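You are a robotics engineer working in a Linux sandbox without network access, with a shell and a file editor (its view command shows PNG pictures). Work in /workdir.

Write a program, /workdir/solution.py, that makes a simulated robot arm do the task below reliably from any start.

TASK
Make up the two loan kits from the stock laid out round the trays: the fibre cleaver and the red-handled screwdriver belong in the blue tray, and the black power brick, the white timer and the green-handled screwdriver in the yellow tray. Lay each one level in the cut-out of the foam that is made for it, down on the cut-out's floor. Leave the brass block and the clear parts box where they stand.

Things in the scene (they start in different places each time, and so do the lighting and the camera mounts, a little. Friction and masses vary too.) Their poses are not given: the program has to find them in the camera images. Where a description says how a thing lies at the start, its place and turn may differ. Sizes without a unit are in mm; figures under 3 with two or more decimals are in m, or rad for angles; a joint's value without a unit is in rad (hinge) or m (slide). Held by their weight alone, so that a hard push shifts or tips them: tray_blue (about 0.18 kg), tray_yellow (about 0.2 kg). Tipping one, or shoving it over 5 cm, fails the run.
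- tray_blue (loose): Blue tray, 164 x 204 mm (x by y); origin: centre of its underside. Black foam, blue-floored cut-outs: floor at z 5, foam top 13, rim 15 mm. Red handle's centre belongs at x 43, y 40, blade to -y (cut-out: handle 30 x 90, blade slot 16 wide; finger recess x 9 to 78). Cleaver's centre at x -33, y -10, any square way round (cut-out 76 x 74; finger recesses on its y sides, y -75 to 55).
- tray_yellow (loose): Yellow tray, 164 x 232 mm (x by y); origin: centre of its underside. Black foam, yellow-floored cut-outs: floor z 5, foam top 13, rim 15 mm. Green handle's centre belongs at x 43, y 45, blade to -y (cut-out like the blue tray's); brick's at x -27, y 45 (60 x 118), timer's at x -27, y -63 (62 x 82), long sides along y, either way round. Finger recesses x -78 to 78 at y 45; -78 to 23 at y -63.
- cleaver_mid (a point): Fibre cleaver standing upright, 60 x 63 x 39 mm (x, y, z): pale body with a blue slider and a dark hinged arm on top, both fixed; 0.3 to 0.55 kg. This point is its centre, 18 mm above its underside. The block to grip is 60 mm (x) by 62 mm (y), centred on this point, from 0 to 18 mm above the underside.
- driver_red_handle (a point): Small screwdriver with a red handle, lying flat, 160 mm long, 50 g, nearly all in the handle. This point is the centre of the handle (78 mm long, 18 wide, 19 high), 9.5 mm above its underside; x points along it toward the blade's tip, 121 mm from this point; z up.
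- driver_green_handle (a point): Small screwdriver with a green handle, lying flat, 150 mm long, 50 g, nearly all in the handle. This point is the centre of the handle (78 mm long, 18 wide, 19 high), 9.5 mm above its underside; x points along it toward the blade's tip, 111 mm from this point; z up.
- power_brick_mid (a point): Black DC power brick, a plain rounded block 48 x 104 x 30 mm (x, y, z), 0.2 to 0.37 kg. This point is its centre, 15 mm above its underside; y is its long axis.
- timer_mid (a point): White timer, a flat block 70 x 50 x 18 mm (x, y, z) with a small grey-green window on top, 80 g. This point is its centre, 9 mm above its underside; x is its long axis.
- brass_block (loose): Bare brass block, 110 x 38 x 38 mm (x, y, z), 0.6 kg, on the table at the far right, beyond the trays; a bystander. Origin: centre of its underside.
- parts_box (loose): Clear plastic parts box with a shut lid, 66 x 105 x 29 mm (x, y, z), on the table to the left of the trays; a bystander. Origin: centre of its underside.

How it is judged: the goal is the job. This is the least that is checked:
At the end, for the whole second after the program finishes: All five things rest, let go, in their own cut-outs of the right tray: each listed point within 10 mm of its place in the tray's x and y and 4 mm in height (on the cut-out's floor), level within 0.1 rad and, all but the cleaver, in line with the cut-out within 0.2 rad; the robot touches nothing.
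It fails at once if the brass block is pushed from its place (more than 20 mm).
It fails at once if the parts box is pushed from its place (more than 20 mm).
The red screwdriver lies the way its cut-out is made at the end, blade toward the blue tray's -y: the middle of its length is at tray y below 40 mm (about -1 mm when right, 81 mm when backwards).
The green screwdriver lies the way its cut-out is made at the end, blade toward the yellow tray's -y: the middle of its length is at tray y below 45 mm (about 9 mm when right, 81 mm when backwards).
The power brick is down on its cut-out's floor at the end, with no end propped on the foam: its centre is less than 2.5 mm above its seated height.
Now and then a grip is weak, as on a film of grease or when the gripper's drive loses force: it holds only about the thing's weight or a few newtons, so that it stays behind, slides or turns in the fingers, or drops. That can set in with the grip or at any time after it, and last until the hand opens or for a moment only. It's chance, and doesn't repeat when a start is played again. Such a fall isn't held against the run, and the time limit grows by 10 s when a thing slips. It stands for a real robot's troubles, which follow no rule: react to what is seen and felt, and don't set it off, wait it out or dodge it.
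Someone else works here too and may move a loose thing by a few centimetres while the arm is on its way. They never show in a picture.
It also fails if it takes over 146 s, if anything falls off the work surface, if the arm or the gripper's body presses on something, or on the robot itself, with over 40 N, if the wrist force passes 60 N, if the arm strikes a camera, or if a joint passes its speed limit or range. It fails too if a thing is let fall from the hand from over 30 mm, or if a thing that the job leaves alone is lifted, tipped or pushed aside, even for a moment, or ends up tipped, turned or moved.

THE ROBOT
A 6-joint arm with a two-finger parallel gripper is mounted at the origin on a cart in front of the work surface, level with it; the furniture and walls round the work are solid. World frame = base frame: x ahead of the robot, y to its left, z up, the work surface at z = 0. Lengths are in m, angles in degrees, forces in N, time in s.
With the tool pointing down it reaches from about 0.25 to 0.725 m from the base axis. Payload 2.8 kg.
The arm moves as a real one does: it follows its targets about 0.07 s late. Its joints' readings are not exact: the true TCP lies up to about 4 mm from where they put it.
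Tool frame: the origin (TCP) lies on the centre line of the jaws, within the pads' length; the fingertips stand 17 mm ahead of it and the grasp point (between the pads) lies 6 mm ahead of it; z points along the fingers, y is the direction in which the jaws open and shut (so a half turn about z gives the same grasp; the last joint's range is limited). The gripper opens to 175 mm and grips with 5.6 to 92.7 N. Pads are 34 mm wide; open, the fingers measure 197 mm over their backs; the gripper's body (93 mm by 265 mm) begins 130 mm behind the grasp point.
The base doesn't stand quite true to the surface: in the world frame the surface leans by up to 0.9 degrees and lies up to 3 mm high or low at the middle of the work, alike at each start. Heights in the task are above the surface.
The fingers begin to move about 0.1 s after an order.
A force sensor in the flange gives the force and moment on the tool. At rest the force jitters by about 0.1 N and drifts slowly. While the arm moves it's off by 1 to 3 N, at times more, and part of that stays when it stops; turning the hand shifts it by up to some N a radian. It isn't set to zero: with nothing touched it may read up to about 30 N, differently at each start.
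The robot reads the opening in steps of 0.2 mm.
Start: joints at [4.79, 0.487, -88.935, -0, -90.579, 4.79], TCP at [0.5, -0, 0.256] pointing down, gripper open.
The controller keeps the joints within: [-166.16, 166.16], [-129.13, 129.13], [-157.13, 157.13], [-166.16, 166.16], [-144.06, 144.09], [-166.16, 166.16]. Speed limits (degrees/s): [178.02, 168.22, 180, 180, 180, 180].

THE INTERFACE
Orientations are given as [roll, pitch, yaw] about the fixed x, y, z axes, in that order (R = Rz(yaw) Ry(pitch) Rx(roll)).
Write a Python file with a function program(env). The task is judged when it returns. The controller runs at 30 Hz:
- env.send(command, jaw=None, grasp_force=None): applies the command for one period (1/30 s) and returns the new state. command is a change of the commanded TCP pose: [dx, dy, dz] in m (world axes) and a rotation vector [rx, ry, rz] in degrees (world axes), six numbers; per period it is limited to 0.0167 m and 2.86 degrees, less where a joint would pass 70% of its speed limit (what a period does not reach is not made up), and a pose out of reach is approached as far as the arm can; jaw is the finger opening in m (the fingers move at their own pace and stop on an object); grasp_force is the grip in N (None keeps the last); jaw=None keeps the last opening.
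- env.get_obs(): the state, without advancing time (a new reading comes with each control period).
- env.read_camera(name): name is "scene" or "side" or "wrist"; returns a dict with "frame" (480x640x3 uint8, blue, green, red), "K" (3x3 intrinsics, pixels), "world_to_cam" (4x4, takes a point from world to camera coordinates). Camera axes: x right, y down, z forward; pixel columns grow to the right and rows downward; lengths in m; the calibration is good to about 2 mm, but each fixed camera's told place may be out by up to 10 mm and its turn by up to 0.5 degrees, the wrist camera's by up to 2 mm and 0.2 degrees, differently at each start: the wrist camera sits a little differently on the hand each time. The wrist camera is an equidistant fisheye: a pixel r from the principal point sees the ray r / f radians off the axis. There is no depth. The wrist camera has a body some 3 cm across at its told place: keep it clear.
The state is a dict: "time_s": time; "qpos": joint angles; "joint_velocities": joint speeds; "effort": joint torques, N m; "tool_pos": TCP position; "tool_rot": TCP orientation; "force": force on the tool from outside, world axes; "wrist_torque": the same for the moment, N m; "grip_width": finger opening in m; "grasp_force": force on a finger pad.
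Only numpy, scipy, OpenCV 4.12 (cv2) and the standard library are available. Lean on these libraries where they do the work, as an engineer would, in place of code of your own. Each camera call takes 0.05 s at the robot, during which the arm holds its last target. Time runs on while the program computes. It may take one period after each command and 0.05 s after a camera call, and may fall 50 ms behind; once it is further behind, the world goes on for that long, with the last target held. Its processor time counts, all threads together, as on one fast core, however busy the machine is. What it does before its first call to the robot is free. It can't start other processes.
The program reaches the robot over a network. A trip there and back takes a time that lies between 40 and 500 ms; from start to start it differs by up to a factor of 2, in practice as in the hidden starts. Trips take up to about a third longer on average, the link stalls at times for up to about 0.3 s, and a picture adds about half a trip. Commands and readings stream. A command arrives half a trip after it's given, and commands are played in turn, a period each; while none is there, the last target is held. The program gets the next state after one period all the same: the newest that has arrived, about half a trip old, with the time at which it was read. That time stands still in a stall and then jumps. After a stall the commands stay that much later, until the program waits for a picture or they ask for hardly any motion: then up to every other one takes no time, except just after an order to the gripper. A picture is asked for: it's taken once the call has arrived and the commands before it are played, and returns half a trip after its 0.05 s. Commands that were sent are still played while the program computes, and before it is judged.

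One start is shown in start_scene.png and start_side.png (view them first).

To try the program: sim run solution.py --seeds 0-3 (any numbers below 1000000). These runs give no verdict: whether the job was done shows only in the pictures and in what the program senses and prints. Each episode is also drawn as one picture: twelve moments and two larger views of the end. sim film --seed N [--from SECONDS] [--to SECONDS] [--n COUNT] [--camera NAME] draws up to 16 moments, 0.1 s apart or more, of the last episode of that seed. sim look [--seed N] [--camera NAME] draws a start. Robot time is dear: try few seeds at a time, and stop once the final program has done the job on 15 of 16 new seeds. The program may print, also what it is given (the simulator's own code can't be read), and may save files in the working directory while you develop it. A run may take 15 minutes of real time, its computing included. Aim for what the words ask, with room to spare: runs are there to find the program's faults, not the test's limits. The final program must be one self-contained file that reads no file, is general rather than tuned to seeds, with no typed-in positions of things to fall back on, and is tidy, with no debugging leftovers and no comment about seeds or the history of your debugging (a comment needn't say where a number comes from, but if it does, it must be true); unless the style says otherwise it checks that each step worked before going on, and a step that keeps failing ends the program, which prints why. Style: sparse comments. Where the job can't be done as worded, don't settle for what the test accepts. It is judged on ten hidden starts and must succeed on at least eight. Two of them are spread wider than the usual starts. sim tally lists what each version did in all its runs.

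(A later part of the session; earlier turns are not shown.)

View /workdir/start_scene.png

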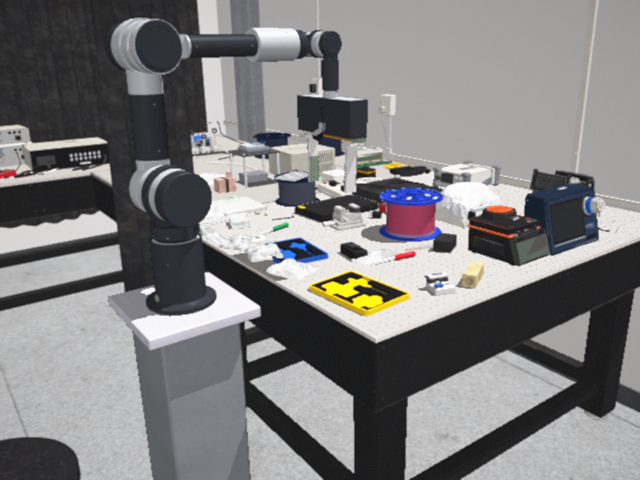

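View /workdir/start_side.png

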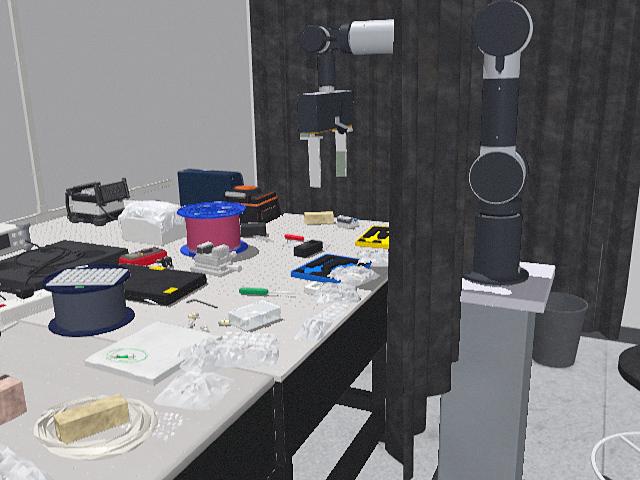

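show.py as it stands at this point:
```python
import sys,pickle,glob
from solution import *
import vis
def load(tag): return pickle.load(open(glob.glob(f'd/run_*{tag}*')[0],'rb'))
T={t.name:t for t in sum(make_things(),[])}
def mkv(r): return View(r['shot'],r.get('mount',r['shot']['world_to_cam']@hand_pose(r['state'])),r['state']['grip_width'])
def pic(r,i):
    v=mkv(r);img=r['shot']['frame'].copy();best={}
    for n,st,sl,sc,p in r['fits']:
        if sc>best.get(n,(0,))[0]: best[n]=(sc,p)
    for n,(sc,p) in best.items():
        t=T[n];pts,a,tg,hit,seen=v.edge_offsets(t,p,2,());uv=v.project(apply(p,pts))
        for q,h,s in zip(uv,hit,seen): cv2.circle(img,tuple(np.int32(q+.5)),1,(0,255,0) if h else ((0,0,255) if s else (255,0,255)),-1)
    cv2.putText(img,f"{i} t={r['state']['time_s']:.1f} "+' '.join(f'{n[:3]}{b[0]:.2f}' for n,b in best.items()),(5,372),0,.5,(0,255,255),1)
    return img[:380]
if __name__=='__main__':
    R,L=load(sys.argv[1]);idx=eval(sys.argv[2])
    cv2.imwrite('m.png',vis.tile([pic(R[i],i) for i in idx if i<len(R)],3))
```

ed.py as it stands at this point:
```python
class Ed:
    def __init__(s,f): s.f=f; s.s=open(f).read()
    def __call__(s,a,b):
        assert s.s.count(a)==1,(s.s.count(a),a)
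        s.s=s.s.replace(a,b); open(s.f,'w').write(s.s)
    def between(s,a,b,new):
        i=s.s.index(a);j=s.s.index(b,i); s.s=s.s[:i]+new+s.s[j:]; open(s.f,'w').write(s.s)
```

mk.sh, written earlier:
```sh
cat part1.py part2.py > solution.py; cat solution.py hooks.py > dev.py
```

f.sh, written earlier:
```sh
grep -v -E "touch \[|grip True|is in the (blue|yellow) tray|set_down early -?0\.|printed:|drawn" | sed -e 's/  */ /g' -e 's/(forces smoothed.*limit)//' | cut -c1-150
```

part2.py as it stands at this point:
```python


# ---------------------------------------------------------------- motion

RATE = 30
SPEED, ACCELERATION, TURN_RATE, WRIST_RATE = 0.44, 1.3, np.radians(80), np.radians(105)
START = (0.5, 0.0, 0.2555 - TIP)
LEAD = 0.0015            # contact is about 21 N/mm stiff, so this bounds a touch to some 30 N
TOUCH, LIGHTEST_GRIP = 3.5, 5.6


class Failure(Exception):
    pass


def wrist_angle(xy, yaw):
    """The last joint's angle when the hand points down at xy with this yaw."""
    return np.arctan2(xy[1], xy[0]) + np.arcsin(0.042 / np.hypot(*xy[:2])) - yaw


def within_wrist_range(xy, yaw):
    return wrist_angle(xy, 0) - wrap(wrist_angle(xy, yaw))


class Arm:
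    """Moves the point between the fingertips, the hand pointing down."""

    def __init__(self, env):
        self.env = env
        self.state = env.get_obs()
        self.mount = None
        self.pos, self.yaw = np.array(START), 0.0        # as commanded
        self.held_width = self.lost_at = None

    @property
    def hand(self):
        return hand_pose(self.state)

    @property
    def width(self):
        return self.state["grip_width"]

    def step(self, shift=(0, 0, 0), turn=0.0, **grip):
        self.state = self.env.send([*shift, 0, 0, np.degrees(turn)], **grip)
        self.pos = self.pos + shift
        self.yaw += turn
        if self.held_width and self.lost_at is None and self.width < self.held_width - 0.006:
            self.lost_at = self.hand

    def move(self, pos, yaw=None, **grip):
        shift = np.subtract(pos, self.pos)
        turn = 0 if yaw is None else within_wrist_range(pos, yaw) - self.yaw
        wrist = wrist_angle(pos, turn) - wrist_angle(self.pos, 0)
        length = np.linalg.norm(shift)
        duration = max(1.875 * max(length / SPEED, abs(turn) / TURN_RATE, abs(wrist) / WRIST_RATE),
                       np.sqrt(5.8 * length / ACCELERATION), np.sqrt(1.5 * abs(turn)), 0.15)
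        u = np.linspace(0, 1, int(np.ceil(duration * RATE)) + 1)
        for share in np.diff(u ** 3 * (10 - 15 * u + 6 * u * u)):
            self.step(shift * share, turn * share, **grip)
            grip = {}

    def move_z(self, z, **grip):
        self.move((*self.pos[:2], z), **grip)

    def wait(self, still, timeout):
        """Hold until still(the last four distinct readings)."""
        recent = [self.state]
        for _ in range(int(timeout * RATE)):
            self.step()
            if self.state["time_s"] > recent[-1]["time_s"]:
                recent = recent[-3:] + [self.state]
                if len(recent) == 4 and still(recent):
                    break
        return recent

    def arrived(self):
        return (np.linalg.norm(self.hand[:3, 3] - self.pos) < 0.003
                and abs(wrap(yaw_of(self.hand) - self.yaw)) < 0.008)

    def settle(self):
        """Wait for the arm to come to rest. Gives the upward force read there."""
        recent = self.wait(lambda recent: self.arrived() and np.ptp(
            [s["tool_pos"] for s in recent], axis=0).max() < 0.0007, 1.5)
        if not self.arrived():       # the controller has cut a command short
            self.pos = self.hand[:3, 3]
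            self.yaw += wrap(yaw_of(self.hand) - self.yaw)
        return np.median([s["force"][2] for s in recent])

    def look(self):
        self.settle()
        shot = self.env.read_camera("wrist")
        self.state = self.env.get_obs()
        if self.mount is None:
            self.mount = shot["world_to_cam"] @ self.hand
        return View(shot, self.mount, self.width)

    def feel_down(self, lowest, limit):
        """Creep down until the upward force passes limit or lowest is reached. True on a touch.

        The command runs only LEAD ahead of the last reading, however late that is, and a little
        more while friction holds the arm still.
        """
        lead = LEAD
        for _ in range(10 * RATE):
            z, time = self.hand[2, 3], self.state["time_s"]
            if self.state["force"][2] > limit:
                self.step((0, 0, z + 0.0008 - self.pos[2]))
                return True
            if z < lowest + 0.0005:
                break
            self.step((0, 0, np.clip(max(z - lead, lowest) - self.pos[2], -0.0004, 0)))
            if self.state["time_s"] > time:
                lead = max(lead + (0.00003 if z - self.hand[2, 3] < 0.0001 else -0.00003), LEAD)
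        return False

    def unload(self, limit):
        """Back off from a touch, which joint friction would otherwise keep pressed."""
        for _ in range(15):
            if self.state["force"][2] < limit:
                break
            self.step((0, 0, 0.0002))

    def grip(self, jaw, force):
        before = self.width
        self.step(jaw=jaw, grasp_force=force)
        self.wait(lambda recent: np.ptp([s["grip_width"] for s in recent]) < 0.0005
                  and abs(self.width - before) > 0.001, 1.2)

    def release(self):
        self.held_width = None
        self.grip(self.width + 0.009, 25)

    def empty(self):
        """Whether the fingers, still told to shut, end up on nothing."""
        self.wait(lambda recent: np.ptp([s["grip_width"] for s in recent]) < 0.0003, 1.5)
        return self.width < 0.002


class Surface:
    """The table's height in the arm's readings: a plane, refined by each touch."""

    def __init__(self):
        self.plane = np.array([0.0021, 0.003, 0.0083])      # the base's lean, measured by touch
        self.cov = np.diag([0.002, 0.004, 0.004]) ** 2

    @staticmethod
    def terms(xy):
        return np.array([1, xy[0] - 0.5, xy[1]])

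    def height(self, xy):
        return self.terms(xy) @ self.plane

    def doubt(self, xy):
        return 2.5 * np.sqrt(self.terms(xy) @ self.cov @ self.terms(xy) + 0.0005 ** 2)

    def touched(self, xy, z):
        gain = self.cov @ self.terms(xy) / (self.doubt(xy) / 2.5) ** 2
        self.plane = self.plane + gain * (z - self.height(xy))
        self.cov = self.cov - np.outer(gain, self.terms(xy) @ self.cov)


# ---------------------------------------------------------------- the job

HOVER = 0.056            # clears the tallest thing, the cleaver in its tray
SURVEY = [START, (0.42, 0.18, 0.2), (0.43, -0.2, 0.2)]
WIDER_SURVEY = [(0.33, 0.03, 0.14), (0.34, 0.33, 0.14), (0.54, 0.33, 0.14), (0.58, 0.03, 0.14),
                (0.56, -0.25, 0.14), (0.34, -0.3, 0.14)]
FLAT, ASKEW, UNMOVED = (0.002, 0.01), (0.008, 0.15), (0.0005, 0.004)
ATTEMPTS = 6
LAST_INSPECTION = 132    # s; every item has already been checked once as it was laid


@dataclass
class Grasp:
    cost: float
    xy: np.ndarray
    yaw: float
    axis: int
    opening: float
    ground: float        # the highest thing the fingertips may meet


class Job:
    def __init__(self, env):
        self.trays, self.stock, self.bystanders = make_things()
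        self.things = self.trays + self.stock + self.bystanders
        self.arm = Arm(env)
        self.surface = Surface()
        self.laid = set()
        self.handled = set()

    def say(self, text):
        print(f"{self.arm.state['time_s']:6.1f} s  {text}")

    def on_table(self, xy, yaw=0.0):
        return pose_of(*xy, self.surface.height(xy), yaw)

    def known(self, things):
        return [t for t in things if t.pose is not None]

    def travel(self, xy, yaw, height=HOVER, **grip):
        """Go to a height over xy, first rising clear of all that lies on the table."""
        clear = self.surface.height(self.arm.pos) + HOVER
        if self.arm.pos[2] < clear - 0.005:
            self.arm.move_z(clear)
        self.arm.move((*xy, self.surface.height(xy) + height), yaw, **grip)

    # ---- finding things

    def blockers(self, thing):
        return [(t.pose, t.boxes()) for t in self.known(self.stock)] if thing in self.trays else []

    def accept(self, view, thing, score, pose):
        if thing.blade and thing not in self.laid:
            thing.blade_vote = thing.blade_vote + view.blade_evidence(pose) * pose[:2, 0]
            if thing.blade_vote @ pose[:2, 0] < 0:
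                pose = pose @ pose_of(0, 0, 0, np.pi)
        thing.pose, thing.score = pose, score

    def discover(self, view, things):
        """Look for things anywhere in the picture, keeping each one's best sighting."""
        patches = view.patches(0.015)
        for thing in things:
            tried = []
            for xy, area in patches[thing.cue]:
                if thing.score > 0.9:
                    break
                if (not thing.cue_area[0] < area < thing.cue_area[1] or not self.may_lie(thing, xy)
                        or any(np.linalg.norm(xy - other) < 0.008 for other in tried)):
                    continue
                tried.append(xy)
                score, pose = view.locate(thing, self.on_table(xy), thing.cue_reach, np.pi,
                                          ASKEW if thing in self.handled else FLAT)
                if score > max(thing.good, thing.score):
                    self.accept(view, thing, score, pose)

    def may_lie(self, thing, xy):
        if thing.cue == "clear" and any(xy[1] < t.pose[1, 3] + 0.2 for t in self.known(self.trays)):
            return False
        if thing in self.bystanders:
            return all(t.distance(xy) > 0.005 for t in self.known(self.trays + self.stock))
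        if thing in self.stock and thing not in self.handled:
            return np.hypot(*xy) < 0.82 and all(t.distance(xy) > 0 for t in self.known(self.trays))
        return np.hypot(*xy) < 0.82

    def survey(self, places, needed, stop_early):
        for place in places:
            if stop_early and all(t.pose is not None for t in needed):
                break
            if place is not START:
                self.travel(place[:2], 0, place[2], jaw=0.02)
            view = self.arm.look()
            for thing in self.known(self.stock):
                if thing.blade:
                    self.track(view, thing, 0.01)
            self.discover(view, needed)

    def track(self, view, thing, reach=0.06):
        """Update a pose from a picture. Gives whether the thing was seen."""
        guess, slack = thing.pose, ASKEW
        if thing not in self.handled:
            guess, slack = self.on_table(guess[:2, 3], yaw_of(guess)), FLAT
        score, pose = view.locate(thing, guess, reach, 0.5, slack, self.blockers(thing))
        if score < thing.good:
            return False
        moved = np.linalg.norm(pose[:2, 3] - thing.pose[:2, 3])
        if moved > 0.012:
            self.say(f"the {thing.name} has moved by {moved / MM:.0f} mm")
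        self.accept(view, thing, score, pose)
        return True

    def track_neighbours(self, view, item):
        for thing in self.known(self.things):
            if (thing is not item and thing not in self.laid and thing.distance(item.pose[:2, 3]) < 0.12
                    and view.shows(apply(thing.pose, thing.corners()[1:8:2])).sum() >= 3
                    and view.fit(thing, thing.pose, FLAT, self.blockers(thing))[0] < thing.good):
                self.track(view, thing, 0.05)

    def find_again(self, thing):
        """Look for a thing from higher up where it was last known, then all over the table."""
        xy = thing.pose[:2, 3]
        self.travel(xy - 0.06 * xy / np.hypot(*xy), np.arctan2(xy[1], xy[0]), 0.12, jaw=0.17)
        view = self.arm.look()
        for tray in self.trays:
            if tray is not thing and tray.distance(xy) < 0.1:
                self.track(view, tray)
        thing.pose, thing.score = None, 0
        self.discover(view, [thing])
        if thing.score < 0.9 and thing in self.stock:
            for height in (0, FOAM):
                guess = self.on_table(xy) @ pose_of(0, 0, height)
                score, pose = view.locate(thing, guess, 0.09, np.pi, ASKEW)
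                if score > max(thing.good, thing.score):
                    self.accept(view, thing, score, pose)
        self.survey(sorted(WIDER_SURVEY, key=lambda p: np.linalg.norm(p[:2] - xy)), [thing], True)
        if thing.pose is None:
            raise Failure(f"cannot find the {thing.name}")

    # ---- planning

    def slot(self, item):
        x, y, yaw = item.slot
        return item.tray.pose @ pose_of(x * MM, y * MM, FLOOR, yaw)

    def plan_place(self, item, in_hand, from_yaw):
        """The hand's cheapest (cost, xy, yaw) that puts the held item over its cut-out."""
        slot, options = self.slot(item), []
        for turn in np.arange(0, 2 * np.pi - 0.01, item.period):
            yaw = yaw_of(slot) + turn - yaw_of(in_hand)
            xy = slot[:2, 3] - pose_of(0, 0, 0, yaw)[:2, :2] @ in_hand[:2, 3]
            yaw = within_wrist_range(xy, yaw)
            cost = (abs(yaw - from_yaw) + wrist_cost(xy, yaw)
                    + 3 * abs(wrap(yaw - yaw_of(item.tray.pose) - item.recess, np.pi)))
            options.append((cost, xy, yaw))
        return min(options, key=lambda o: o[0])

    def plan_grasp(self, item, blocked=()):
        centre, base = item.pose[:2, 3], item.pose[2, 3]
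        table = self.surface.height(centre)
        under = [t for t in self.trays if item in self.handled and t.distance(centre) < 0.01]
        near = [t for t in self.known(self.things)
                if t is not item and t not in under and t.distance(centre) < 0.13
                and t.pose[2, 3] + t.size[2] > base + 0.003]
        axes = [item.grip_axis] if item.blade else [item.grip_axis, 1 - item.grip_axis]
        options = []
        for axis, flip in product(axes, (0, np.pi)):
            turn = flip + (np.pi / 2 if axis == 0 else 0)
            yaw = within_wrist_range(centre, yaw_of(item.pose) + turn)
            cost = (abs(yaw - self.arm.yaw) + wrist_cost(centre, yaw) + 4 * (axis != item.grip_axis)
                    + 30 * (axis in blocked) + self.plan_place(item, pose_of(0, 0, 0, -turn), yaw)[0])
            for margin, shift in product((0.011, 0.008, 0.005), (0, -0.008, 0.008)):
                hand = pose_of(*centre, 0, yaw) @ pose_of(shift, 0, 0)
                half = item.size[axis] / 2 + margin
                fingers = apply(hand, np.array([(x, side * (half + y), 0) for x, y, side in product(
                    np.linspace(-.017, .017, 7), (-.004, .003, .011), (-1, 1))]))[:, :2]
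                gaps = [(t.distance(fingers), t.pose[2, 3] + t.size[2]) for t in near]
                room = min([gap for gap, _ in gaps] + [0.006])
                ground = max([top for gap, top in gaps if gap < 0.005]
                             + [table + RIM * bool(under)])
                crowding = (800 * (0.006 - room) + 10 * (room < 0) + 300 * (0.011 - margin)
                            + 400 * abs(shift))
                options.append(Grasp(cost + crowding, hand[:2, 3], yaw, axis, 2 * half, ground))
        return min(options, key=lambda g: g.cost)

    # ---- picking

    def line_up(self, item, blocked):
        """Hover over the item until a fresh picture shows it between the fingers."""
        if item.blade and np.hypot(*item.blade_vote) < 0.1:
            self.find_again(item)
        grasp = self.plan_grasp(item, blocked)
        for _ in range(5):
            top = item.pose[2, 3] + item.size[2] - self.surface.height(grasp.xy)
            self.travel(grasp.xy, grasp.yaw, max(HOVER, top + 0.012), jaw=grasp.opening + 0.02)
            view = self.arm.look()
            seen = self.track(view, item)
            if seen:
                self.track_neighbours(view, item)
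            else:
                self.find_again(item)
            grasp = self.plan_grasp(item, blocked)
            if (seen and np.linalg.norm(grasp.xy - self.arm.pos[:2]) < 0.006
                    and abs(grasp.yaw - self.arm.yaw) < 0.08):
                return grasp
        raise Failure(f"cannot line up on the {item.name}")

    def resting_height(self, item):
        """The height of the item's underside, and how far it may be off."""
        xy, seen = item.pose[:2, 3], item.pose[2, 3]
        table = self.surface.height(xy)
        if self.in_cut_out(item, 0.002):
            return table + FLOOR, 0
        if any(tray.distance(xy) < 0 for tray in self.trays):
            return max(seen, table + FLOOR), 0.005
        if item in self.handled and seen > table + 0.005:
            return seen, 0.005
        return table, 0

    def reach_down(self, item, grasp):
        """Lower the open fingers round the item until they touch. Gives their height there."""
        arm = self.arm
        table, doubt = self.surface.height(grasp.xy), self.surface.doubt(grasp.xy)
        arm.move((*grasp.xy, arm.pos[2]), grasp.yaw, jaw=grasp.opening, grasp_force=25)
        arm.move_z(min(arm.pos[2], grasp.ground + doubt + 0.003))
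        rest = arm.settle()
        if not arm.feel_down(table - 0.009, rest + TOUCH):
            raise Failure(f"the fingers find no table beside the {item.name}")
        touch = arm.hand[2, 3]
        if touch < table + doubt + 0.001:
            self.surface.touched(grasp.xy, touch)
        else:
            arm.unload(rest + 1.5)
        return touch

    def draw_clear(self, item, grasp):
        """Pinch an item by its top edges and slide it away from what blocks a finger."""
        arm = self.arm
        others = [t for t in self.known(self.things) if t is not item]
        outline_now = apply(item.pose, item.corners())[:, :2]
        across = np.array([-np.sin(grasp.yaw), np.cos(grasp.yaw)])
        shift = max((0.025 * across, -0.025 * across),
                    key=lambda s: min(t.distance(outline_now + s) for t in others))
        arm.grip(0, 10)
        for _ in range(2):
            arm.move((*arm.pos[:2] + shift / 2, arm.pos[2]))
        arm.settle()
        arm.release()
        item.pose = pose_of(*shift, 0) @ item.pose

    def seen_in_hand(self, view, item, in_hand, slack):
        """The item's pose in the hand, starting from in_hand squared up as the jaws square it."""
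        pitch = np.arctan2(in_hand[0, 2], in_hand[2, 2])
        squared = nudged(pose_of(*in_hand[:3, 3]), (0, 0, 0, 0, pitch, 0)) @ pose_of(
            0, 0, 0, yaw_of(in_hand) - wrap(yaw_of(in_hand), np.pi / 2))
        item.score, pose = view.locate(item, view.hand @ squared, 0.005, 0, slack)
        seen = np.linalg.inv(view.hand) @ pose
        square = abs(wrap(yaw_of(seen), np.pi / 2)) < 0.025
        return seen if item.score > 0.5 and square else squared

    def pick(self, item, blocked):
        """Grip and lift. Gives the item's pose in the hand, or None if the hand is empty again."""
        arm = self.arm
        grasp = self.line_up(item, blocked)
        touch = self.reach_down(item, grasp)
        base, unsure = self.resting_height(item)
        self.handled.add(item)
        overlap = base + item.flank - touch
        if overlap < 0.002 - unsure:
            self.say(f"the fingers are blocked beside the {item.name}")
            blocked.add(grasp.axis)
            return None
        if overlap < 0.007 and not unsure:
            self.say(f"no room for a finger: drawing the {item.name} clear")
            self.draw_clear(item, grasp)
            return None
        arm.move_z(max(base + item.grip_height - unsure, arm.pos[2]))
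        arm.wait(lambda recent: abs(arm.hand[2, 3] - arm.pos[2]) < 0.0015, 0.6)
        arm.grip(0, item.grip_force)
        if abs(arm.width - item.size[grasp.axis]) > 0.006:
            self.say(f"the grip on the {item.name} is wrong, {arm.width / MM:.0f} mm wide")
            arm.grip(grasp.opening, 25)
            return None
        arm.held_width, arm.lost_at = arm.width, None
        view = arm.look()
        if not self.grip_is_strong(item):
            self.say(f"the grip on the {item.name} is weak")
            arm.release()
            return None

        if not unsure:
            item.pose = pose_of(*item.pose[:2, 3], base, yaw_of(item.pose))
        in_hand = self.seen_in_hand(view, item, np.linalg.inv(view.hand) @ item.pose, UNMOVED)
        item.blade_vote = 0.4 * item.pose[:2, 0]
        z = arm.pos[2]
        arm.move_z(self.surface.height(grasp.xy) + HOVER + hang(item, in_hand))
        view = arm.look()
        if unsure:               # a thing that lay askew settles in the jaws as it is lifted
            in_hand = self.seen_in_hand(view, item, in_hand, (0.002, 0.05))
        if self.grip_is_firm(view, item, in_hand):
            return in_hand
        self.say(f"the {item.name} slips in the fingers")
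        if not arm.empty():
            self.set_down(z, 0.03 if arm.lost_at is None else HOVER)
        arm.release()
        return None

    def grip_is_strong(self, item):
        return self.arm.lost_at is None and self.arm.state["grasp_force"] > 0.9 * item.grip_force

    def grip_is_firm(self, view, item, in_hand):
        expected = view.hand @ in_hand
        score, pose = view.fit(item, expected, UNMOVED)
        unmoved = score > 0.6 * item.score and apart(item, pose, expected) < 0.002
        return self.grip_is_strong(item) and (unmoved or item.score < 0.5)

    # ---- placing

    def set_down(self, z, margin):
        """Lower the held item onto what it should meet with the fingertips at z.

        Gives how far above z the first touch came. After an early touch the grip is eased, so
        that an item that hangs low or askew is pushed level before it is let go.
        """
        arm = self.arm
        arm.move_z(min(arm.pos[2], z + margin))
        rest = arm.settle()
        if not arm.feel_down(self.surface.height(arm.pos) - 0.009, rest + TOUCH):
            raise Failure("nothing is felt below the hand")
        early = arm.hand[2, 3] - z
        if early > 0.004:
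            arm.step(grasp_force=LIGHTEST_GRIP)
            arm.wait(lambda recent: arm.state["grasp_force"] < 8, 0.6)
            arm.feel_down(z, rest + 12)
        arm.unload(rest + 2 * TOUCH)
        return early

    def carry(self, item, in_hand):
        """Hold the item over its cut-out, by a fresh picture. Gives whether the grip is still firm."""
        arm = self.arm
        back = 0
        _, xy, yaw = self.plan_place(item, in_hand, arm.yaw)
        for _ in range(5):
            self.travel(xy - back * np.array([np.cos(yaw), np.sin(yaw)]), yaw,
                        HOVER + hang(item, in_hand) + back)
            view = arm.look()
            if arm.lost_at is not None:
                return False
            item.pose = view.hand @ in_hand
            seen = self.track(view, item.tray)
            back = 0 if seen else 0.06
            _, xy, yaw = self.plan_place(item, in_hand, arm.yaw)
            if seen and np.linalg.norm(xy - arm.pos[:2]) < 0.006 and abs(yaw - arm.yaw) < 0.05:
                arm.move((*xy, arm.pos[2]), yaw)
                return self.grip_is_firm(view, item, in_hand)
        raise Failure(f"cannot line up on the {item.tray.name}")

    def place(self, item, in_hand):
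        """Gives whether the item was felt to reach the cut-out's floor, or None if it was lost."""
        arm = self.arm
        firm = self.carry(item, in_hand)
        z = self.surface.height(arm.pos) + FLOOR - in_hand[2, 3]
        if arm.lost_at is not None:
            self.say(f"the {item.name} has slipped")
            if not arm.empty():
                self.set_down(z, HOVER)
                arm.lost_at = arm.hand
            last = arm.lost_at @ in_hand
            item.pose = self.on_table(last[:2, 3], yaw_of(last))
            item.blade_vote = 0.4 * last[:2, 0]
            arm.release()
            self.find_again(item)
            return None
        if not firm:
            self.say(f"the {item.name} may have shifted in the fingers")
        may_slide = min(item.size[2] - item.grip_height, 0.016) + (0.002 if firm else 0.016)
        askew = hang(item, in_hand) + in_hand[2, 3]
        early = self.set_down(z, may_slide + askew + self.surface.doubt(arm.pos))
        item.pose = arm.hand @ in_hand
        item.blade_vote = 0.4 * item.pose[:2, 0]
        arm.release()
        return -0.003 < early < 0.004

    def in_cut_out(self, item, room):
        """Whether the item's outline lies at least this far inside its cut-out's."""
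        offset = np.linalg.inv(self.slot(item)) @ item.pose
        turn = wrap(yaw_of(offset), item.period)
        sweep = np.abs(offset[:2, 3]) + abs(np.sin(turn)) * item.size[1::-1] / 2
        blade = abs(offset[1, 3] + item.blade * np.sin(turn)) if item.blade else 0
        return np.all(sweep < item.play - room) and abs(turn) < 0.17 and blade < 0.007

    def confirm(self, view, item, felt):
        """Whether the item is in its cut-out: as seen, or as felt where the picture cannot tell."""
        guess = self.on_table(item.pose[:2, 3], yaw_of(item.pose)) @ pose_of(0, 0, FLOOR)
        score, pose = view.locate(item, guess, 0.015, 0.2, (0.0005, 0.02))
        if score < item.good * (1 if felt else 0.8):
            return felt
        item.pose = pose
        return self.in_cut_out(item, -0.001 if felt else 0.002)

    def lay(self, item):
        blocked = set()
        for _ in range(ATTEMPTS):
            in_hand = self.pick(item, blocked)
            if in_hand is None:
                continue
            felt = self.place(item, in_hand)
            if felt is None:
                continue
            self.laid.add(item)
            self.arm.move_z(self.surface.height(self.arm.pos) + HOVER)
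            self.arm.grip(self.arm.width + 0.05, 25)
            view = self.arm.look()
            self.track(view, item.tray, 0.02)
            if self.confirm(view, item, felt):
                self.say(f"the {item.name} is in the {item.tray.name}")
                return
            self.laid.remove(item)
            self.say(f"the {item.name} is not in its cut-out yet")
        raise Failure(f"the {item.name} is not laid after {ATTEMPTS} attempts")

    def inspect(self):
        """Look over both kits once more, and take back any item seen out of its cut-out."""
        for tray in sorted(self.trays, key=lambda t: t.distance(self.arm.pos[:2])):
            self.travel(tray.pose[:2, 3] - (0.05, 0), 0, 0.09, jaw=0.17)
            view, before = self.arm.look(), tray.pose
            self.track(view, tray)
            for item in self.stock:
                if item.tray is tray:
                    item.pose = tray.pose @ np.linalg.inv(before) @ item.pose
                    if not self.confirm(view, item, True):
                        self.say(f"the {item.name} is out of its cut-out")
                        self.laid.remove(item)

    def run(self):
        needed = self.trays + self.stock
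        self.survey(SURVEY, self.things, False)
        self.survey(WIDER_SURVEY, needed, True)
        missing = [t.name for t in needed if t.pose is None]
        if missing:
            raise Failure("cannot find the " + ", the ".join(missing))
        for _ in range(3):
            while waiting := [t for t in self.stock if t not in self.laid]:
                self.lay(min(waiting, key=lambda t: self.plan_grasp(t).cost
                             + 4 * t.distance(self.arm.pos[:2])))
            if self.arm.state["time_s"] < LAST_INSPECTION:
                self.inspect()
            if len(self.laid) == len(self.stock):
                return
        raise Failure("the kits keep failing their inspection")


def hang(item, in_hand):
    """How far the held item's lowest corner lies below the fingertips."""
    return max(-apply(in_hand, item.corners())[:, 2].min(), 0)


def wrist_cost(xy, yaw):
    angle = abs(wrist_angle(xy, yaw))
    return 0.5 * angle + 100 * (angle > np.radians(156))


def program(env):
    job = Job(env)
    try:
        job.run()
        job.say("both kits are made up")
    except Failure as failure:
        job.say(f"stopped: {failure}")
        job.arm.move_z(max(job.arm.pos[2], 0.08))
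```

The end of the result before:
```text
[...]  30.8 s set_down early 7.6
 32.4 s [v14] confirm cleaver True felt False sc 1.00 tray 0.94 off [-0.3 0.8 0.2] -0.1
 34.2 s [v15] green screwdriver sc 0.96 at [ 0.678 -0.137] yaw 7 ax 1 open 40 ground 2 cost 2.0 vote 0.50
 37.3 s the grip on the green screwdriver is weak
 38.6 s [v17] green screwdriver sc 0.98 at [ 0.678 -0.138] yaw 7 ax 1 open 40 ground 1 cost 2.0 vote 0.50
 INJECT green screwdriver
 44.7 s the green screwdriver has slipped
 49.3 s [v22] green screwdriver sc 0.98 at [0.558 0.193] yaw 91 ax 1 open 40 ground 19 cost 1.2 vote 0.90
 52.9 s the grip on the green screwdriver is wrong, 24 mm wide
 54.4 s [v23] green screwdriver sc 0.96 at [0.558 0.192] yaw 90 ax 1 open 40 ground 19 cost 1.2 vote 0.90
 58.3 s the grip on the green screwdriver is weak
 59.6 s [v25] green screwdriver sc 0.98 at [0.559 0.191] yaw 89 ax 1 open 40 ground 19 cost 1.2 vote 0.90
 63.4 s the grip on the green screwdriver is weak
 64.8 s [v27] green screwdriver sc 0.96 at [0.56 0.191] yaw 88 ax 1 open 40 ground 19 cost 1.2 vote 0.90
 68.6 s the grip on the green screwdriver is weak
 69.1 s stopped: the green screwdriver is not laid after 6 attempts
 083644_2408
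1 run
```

```bash
cd /workdir; python - <<'E'
from show import *
ims=[]
for tag,idx in (('083644',[15,16,20,21,22,23,24,26,28]),('083519',[33,40,41])):
    R,L=load(tag); ims+=[pic(R[i],i) for i in idx]
cv2.imwrite('m.png',vis.tile(ims,3))
for tag,a,b in (('083644',36.5,37.5),('083644',51.5,53.1),('083644',57,58.5),('083644',62.2,63.6),('083519',23.4,24.3),('083519',28,32.3),('083519',82,84)):
    R,L=load(tag);print(' '.join(f"{s['time_s']:.2f}:z{hand_pose(s)[2,3]*1e3:.1f},f{s['force'][0]:.0f}/{s['force'][1]:.0f}/{s['force'][2]:.0f},w{s['grip_width']*1e3:.1f},g{s['grasp_force']:.1f}" for p,y,s in L[::3] if a<s['time_s']<b),'\n')
E
```

View /workdir/m.png

```text
36.54:z3.6,f7/23/-5,w39.9,g0.0 36.64:z4.9,f7/23/-5,w39.9,g0.0 36.74:z5.7,f8/23/-6,w39.9,g0.0 36.84:z6.0,f7/23/-6,w38.1,g0.0 36.94:z6.2,f7/25/-6,w18.6,g0.2 37.04:z6.3,f7/23/-6,w18.3,g25.0 37.14:z6.3,f7/23/-6,w18.3,g13.8 37.36:z6.4,f7/23/-6,w18.3,g11.4 37.46:z6.4,f7/23/-6,w23.6,g0.0 

51.51:z17.0,f8/22/-5,w39.9,g0.0 51.61:z16.4,f6/22/3,w39.9,g4.4 51.71:z16.3,f6/22/5,w39.9,g5.2 51.81:z16.3,f5/22/5,w39.9,g5.2 51.91:z16.3,f5/22/5,w39.9,g5.2 52.01:z16.3,f7/23/4,w39.9,g4.9 52.11:z16.4,f8/23/2,w39.9,g4.1 52.21:z16.5,f10/23/-2,w39.9,g1.6 52.31:z16.6,f9/22/-6,w39.9,g0.0 52.41:z17.4,f9/22/-6,w39.9,g0.0 52.51:z18.7,f8/22/-6,w39.9,g0.0 52.61:z19.5,f9/22/-6,w39.9,g0.0 52.71:z19.9,f8/22/-6,w39.9,g0.0 52.80:z20.0,f7/23/-6,w26.2,g0.3 52.91:z20.1,f8/22/-6,w24.1,g21.8 53.01:z20.1,f7/22/-6,w24.1,g21.8 

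57.05:z16.3,f6/23/7,w39.9,g5.8 57.15:z16.3,f7/23/6,w39.9,g5.6 57.25:z16.4,f9/23/2,w39.9,g3.4 57.35:z16.5,f10/23/-2,w39.9,g1.7 57.45:z16.6,f9/22/-6,w39.9,g0.0 57.54:z17.3,f8/22/-6,w39.9,g0.0 57.65:z18.6,f9/23/-6,w39.9,g0.0 57.75:z19.4,f8/22/-6,w39.9,g0.0 57.85:z19.8,f8/22/-6,w38.1,g0.0 57.95:z20.0,f8/22/-6,w23.6,g22.0 58.05:z20.0,f7/22/-6,w23.6,g22.0 58.15:z20.0,f8/22/-6,w23.6,g22.0 58.37:z20.1,f8/22/-6,w23.6,g22.0 58.47:z20.2,f8/22/-6,w29.0,g0.0 

62.28:z16.3,f7/22/5,w39.9,g5.5 62.38:z16.3,f8/23/5,w39.9,g5.2 62.48:z16.4,f9/23/-1,w39.9,g2.4 62.58:z16.5,f10/23/-5,w39.9,g0.9 62.68:z16.9,f8/22/-6,w39.9,g0.0 62.69:z16.9,f8/22/-6,w39.9,g0.0 62.88:z19.0,f8/22/-6,w39.9,g0.0 62.98:z19.7,f8/22/-6,w39.9,g0.0 63.08:z19.9,f8/22/-6,w28.0,g0.0 63.18:z20.0,f8/22/-6,w23.5,g22.0 63.28:z20.0,f8/22/-7,w23.5,g22.0 63.51:z20.2,f7/22/-6,w23.5,g22.0 

23.46:z3.9,f-0/1/15,w39.9,g0.0 23.56:z4.9,f-0/1/15,w39.9,g0.0 23.66:z5.4,f-0/1/15,w39.9,g0.0 23.76:z5.6,f-1/1/15,w26.2,g0.0 23.86:z5.7,f-1/1/14,w18.3,g24.9 23.96:z5.7,f-1/1/14,w18.3,g24.9 24.18:z5.8,f-1/1/14,w18.3,g15.0 24.27:z5.8,f-0/1/15,w20.0,g0.0 

28.09:z4.9,f-1/1/15,w39.9,g0.0 28.19:z5.4,f-0/1/15,w39.9,g0.0 28.29:z5.6,f-1/1/15,w26.2,g0.0 28.39:z5.7,f-1/1/14,w18.3,g25.0 28.49:z5.7,f-1/1/14,w18.3,g25.0 28.69:z5.7,f-1/1/14,w18.3,g25.0 28.80:z6.6,f-1/1/13,w18.3,g25.0 28.90:z15.1,f0/1/12,w18.3,g25.0 29.00:z30.9,f1/2/13,w18.3,g25.0 29.10:z51.0,f-0/2/15,w18.3,g25.0 29.20:z63.6,f-1/3/17,w18.3,g25.0 29.30:z64.7,f-0/1/15,w18.3,g25.0 29.40:z64.6,f-1/1/13,w18.3,g25.0 29.50:z64.5,f-1/1/14,w18.3,g25.0 29.74:z62.3,f0/1/14,w18.3,g25.0 29.83:z62.0,f-0/1/15,w18.3,g25.0 29.94:z60.5,f-0/1/15,w18.3,g25.0 30.04:z58.4,f-0/0/15,w18.3,g25.0 30.14:z58.7,f1/1/15,w18.3,g25.0 30.23:z59.2,f1/0/15,w18.3,g25.0 30.34:z59.3,f0/1/15,w18.3,g24.9 30.44:z59.3,f1/1/15,w18.3,g24.9 30.54:z59.4,f2/-0/13,w18.3,g24.9 30.64:z59.6,f3/-1/14,w18.3,g24.9 30.73:z59.7,f3/-0/13,w18.3,g24.9 30.84:z59.9,f3/2/13,w18.3,g24.9 30.93:z60.1,f6/1/15,w18.3,g18.2 31.04:z60.3,f6/2/15,w18.3,g18.0 31.14:z60.4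,f6/1/14,w18.3,g18.0 31.24:z60.6,f4/1/15,w18.3,g18.0 31.34:z60.7,f6/-0/14,w18.3,g18.0 31.44:z60.7,f6/1/14,w18.3,g18.0 31.54:z60.8,f8/2/14,w18.3,g18.0 31.64:z60.8,f7/3/14,w18.3,g18.0 31.74:z61.0,f7/2/14,w18.3,g18.0 31.84:z61.3,f7/2/14,w18.3,g18.0 32.06:z61.3,f7/2/14,w18.3,g18.0 32.16:z61.4,f7/2/14,w18.3,g18.0 32.26:z61.4,f7/2/14,w18.3,g18.0 

82.03:z8.1,f-2/2/15,w39.9,g0.0 82.13:z8.8,f-2/3/15,w39.9,g0.0 82.23:z9.2,f-1/3/15,w38.1,g0.0 82.33:z9.4,f-1/4/15,w18.6,g0.2 82.43:z9.5,f-2/2/14,w18.3,g24.9 82.53:z9.5,f-1/2/14,w18.3,g24.9 82.75:z9.5,f-2/2/14,w18.3,g24.9 82.85:z12.0,f-2/3/11,w18.3,g24.9 82.95:z24.6,f-2/2/12,w18.3,g24.9 83.05:z46.1,f-1/2/16,w18.3,g24.9 83.15:z63.6,f-1/3/17,w18.3,g24.9 83.25:z68.0,f-1/3/14,w18.3,g14.2 83.46:z67.8,f-1/3/15,w4.1,g0.0 83.56:z67.2,f-1/3/14,w0.5,g0.0 83.66:z66.5,f-2/3/14,w0.5,g0.0 83.75:z66.0,f-1/3/15,w0.5,g0.0 83.86:z65.7,f-1/3/14,w5.9,g0.0 83.96:z65.6,f-1/3/15,w9.1,g0.0
```

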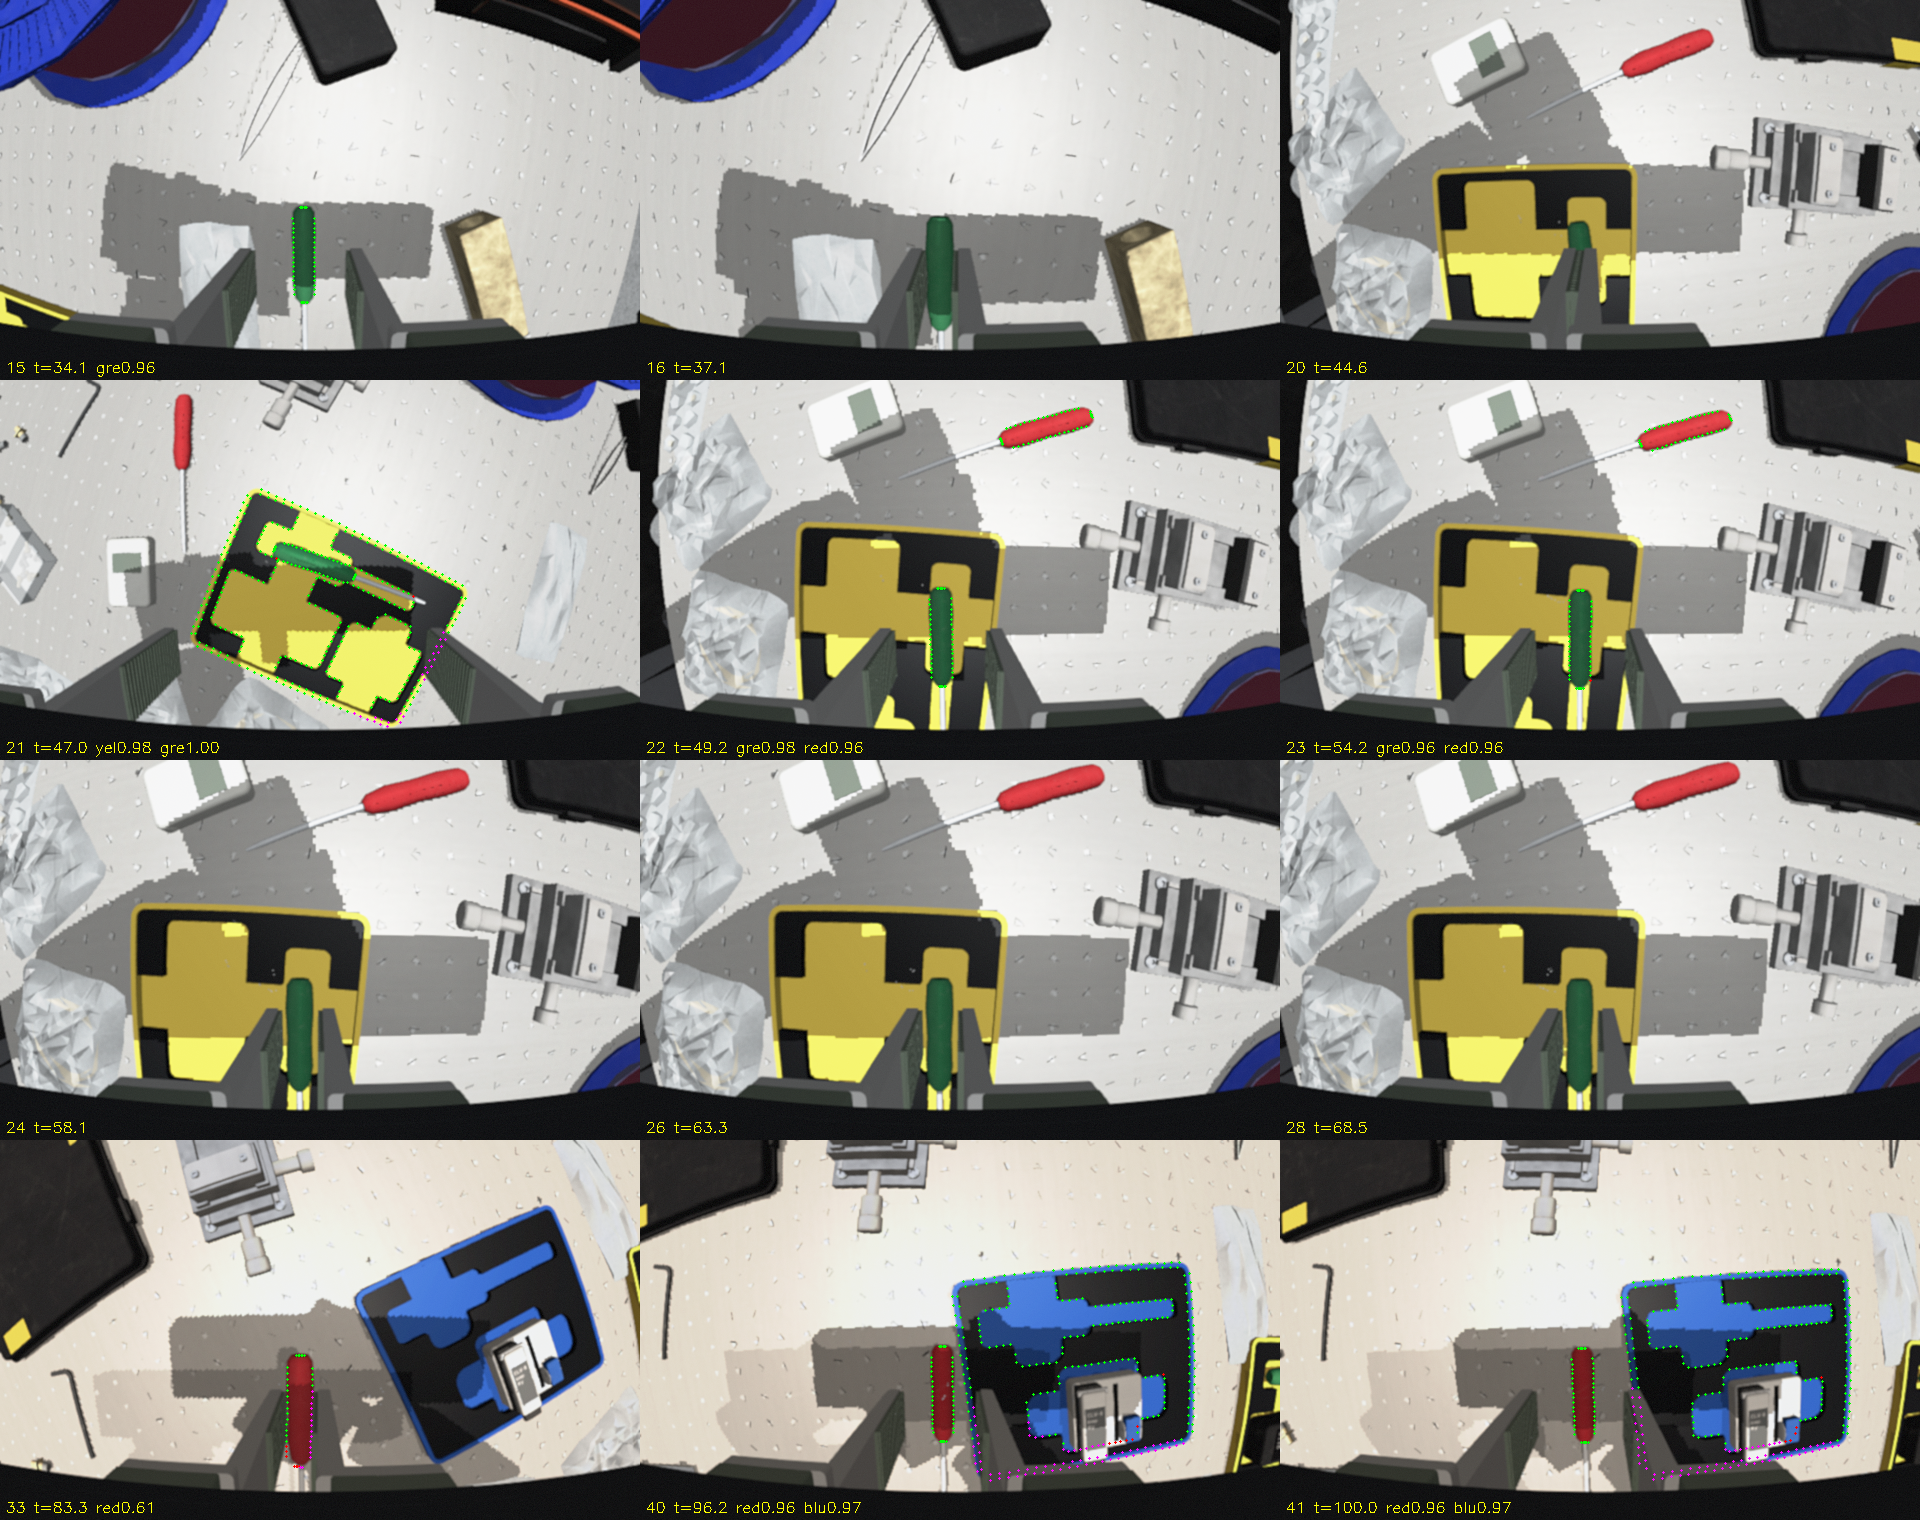

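```bash
cd /workdir; sed -n 5,14p o1.txt; python - <<'E'
from ed import Ed
r=Ed('part2.py')
r("ATTEMPTS = 6","ATTEMPTS = 8")
r("        self.held_width = self.lost_at = None\n","        self.held_width = self.lost_at = None\n        self.best_grip = 0.0\n")
r("        self.yaw += turn\n","        self.yaw += turn\n        self.best_grip = max(self.best_grip, self.state[\"grasp_force\"])\n")
r("        before = self.width\n","        before, self.best_grip = self.width, 0.0\n")
r('''        for _ in range(15):
            if self.state["force"][2] < limit:
                break
            self.step((0, 0, 0.0002))
''','''        z = self.hand[2, 3]
        for _ in range(12):
            if self.state["force"][2] < limit:
                break
            self.step((0, 0, 0.0003))
        self.move_z(z + 0.0008)
        self.settle()
''')
r("        arm.unload(rest + 2 * TOUCH)\n","        if abs(early) > 0.0015:      # the fingertips themselves may be down, and would drag\n            arm.unload(rest + TOUCH)\n")
r("if abs(arm.width - item.size[grasp.axis]) > 0.006:","if not -0.006 < arm.width - item.size[grasp.axis] < 0.009:")
r('''        return self.arm.lost_at is None and self.arm.state["grasp_force"] > 0.9 * item.grip_force''','''        usual = np.clip(self.arm.best_grip, 0.6 * item.grip_force, item.grip_force)
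        return self.arm.lost_at is None and self.arm.state["grasp_force"] > 0.88 * usual''')
E
sh mk.sh
mkinj(){ (cat dev.py; sed "s/PLAN/$1/" inject.py) > $2; }
mkinj "dict(gre=.05,red=.2,tim=.13)" i2.py
(sim run i2.py --seeds 12 > o2.txt 2>&1; sim run dev.py --seeds 36,39,26 > o1.txt 2>&1); cat o2.txt o1.txt | sh f.sh | grep -v -E "^ [0-9.]+ s \[v[0-9]+\] confirm .* True felt True sc (0\.[7-9]|1).* off \[ ?-?[01]\.[0-9]? +-?[01]\."
```

```text
       6.9 s  the cleaver has moved by 15 mm
       7.6 s     [v4] cleaver sc 0.90 at [ 0.696 -0.016] yaw -24 ax 1 open 84 ground 3 cost 0.8 vote 0.00
                touch [ 0.696 -0.016] res 0.2
      12.3 s     [v6] grip True ref 0.92 sc 0.93 d 0.2 inhand [ 0.4  0.3 -5.6] w 61.8 F 50.0
      13.7 s     [v7] grip True ref 0.92 sc 0.93 d 0.2 inhand [ 0.4  0.3 -5.6] w 61.8 F 50.0
      17.4 s     set_down early 0.2
      19.3 s     [v8] confirm cleaver True felt True sc 1.00 tray 0.96 off [-2.3 -0.7  1.4] -0.1
      19.3 s  the cleaver is in the blue tray
      21.1 s     [v9] green screwdriver sc 0.96 at [ 0.684 -0.208] yaw -1 ax 1 open 40 ground 1 cost 2.6 vote 0.50
                touch [ 0.684 -0.208] res -0.3
seed 12: ran (119.96 s, 3.0 s of it while the program computed)
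 peaks : {'wrist_N': 58.78, 'joint_speed': 0.57}
 4.5 s blue 0.95 yello 1.00 power 0.99 cleav 0.89 timer 1.00 red s 1.00 green 1.00 brass 1.00 parts 0.87
 6.9 s [v3] cleaver sc 0.97 at [0.714 0.102] yaw -22 ax 1 open 84 ground 4 cost 0.7 vote 0.00
 19.9 s [v8] green screwdriver sc 0.96 at [ 0.678 -0.137] yaw 7 ax 1 open 40 ground 2 cost 2.0 vote 0.50
 INJECT green screwdriver
 25.9 s the green screwdriver has slipped
 30.4 s [v13] green screwdriver sc 0.96 at [0.557 0.184] yaw 90 ax 1 open 40 ground 19 cost 1.2 vote 0.90
 40.9 s set_down early 5.7
 42.6 s [v17] confirm green screwdriver False felt False sc 0.93 tray 0.97 off [ 1.3 -3.2 1.4] 1.2
 42.6 s the green screwdriver is not in its cut-out yet
 43.0 s [v18] green screwdriver sc 0.96 at [0.558 0.203] yaw 86 ax 1 open 40 ground 19 cost 1.1 vote 0.40
 55.3 s [v23] red screwdriver sc 0.96 at [0.639 0.355] yaw 21 ax 1 open 40 ground 6 cost 2.1 vote 0.50
 INJECT red screwdriver
 61.6 s the red screwdriver has slipped
 67.0 s [v28] red screwdriver sc 0.96 at [0.507 0.017] yaw 69 ax 1 open 40 ground 2 cost 1.7 vote 1.34
 75.8 s set_down early 12.9
 77.4 s [v32] confirm red screwdriver True felt False sc 0.96 tray 0.81 off [ 2.2 -1.8 1.5] -1.1
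 78.9 s [v33] power brick sc 0.99 at [ 0.492 -0.365] yaw 76 ax 0 open 70 ground -1 cost 1.6 vote 0.00
 91.9 s [v38] timer sc 0.99 at [0.49 0.366] yaw 18 ax 1 open 72 ground 5 cost 2.0 vote 0.00
 INJECT timer
 97.5 s the timer has slipped
 102.0 s [v43] timer sc 0.99 at [0.48 0.189] yaw 62 ax 1 open 72 ground 19 cost 1.3 vote 0.40
 112.5 s set_down early 5.1
 114.3 s [v48] confirm timer True felt False sc 0.99 tray 0.99 off [-1.3 0.4 0.3] -0.0
 116.7 s [v49] confirm power brick True felt True sc 0.84 tray 0.96 off [ 4.3 -3.2 0.2] -2.4
 118.4 s [v50] confirm red screwdriver True felt True sc 0.89 tray 0.92 off [ 2.2 -1.7 0.1] -1.5
 118.4 s both kits are made up
 083913_2479
1 run
seed 36: ran (82.42 s, 2.34 s of it while the program computed)
 peaks : {'wrist_N': 17.93, 'joint_speed': 0.59}
 4.7 s blue 0.96 yello 0.97 power 0.96 cleav 0.81 timer 0.93 red s 1.00 green 1.00 brass 1.00 parts 0.77
 6.4 s [v3] cleaver sc 0.97 at [ 0.433 -0.311] yaw 28 ax 1 open 84 ground -1 cost 1.1 vote 0.00
 18.1 s [v8] green screwdriver sc 0.98 at [ 0.676 -0.124] yaw 3 ax 1 open 40 ground 2 cost 2.2 vote 0.50
 30.6 s [v13] power brick sc 1.00 at [ 0.659 -0.019] yaw 91 ax 0 open 70 ground 2 cost 1.3 vote 0.00
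 44.0 s [v18] red screwdriver sc 0.96 at [0.589 0.394] yaw -12 ax 1 open 40 ground 6 cost 3.0 vote 0.94
 58.0 s [v23] timer sc 0.88 at [0.487 0.478] yaw 151 ax 1 open 72 ground 6 cost 2.6 vote 0.00
 61.0 s the grip on the timer is weak
 62.4 s [v25] timer sc 0.95 at [0.49 0.48] yaw 151 ax 1 open 72 ground 6 cost 2.6 vote 0.00
 65.4 s the grip on the timer is weak
 66.8 s [v27] timer sc 0.95 at [0.492 0.483] yaw 151 ax 1 open 72 ground 6 cost 2.6 vote 0.00
 79.5 s [v32] confirm power brick True felt True sc 0.75 tray 0.93 off [ 1. -2.5 2.2] -0.0
 80.9 s both kits are made up
 084023_2500
seed 39: ran (82.93 s, 2.58 s of it while the program computed)
 peaks : {'wrist_N': 23.53, 'joint_speed': 0.52}
 5.2 s blue 0.99 yello 0.72 power 1.00 cleav 0.91 timer 1.00 red s 1.00 green 1.00 brass 1.00 parts 0.94
 8.0 s [v3] cleaver sc 0.86 at [0.403 0.339] yaw -7 ax 1 open 84 ground 5 cost 0.8 vote 0.00
 22.1 s [v8] red screwdriver sc 0.96 at [ 0.583 -0.267] yaw 13 ax 1 open 40 ground 0 cost 2.6 vote 0.83
 25.4 s the grip on the red screwdriver is weak
 27.2 s [v10] red screwdriver sc 0.96 at [ 0.584 -0.27 ] yaw 13 ax 1 open 40 ground 0 cost 2.6 vote 0.83
 39.7 s [v15] power brick sc 1.00 at [0.618 0.009] yaw 97 ax 0 open 70 ground 3 cost 1.5 vote 0.00
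 52.5 s [v20] timer sc 0.86 at [ 0.534 -0.365] yaw 37 ax 1 open 72 ground -1 cost 2.1 vote 0.00
 65.8 s [v25] green screwdriver sc 0.96 at [0.557 0.274] yaw -18 ax 1 open 40 ground 5 cost 2.8 vote 1.09
 79.5 s [v30] confirm power brick True felt True sc 0.93 tray 0.72 off [ 1. -2.3 1.7] 0.0
 81.4 s both kits are made up
 084017_2501
seed 26: ran (77.08 s, 2.48 s of it while the program computed)
 peaks : {'wrist_N': 17.76, 'joint_speed': 0.54}
 4.8 s blue 0.82 yello 0.97 power 0.88 cleav 0.95 timer 0.99 red s 1.00 green 0.91 brass 1.00 parts 0.71
 6.8 s [v3] cleaver sc 0.92 at [ 0.501 -0.315] yaw 46 ax 1 open 84 ground -1 cost 1.8 vote 0.00
 19.0 s [v7] confirm cleaver True felt True sc 0.62 tray 0.74 off [0. 0.2 1.1] -0.0
 20.8 s [v8] red screwdriver sc 0.96 at [0.578 0.408] yaw 13 ax 1 open 40 ground 6 cost 2.0 vote 0.67
 34.4 s [v13] power brick sc 1.00 at [0.389 0.395] yaw 91 ax 0 open 70 ground 5 cost 1.2 vote 0.00
 47.1 s [v18] timer sc 1.00 at [0.681 0.02 ] yaw 136 ax 1 open 72 ground 3 cost 2.9 vote 0.00
 60.0 s [v23] green screwdriver sc 0.96 at [ 0.696 -0.204] yaw -13 ax 1 open 40 ground 1 cost 2.5 vote 0.50
 74.0 s [v28] confirm power brick True felt True sc 0.69 tray 0.92 off [ 0.8 -2.3 1. ] 0.2
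 75.6 s [v29] confirm cleaver True felt True sc 0.64 tray 0.74 off [-0.7 -0. 0.9] -1.0
 75.6 s both kits are made up
 084016_2502
3 run
```

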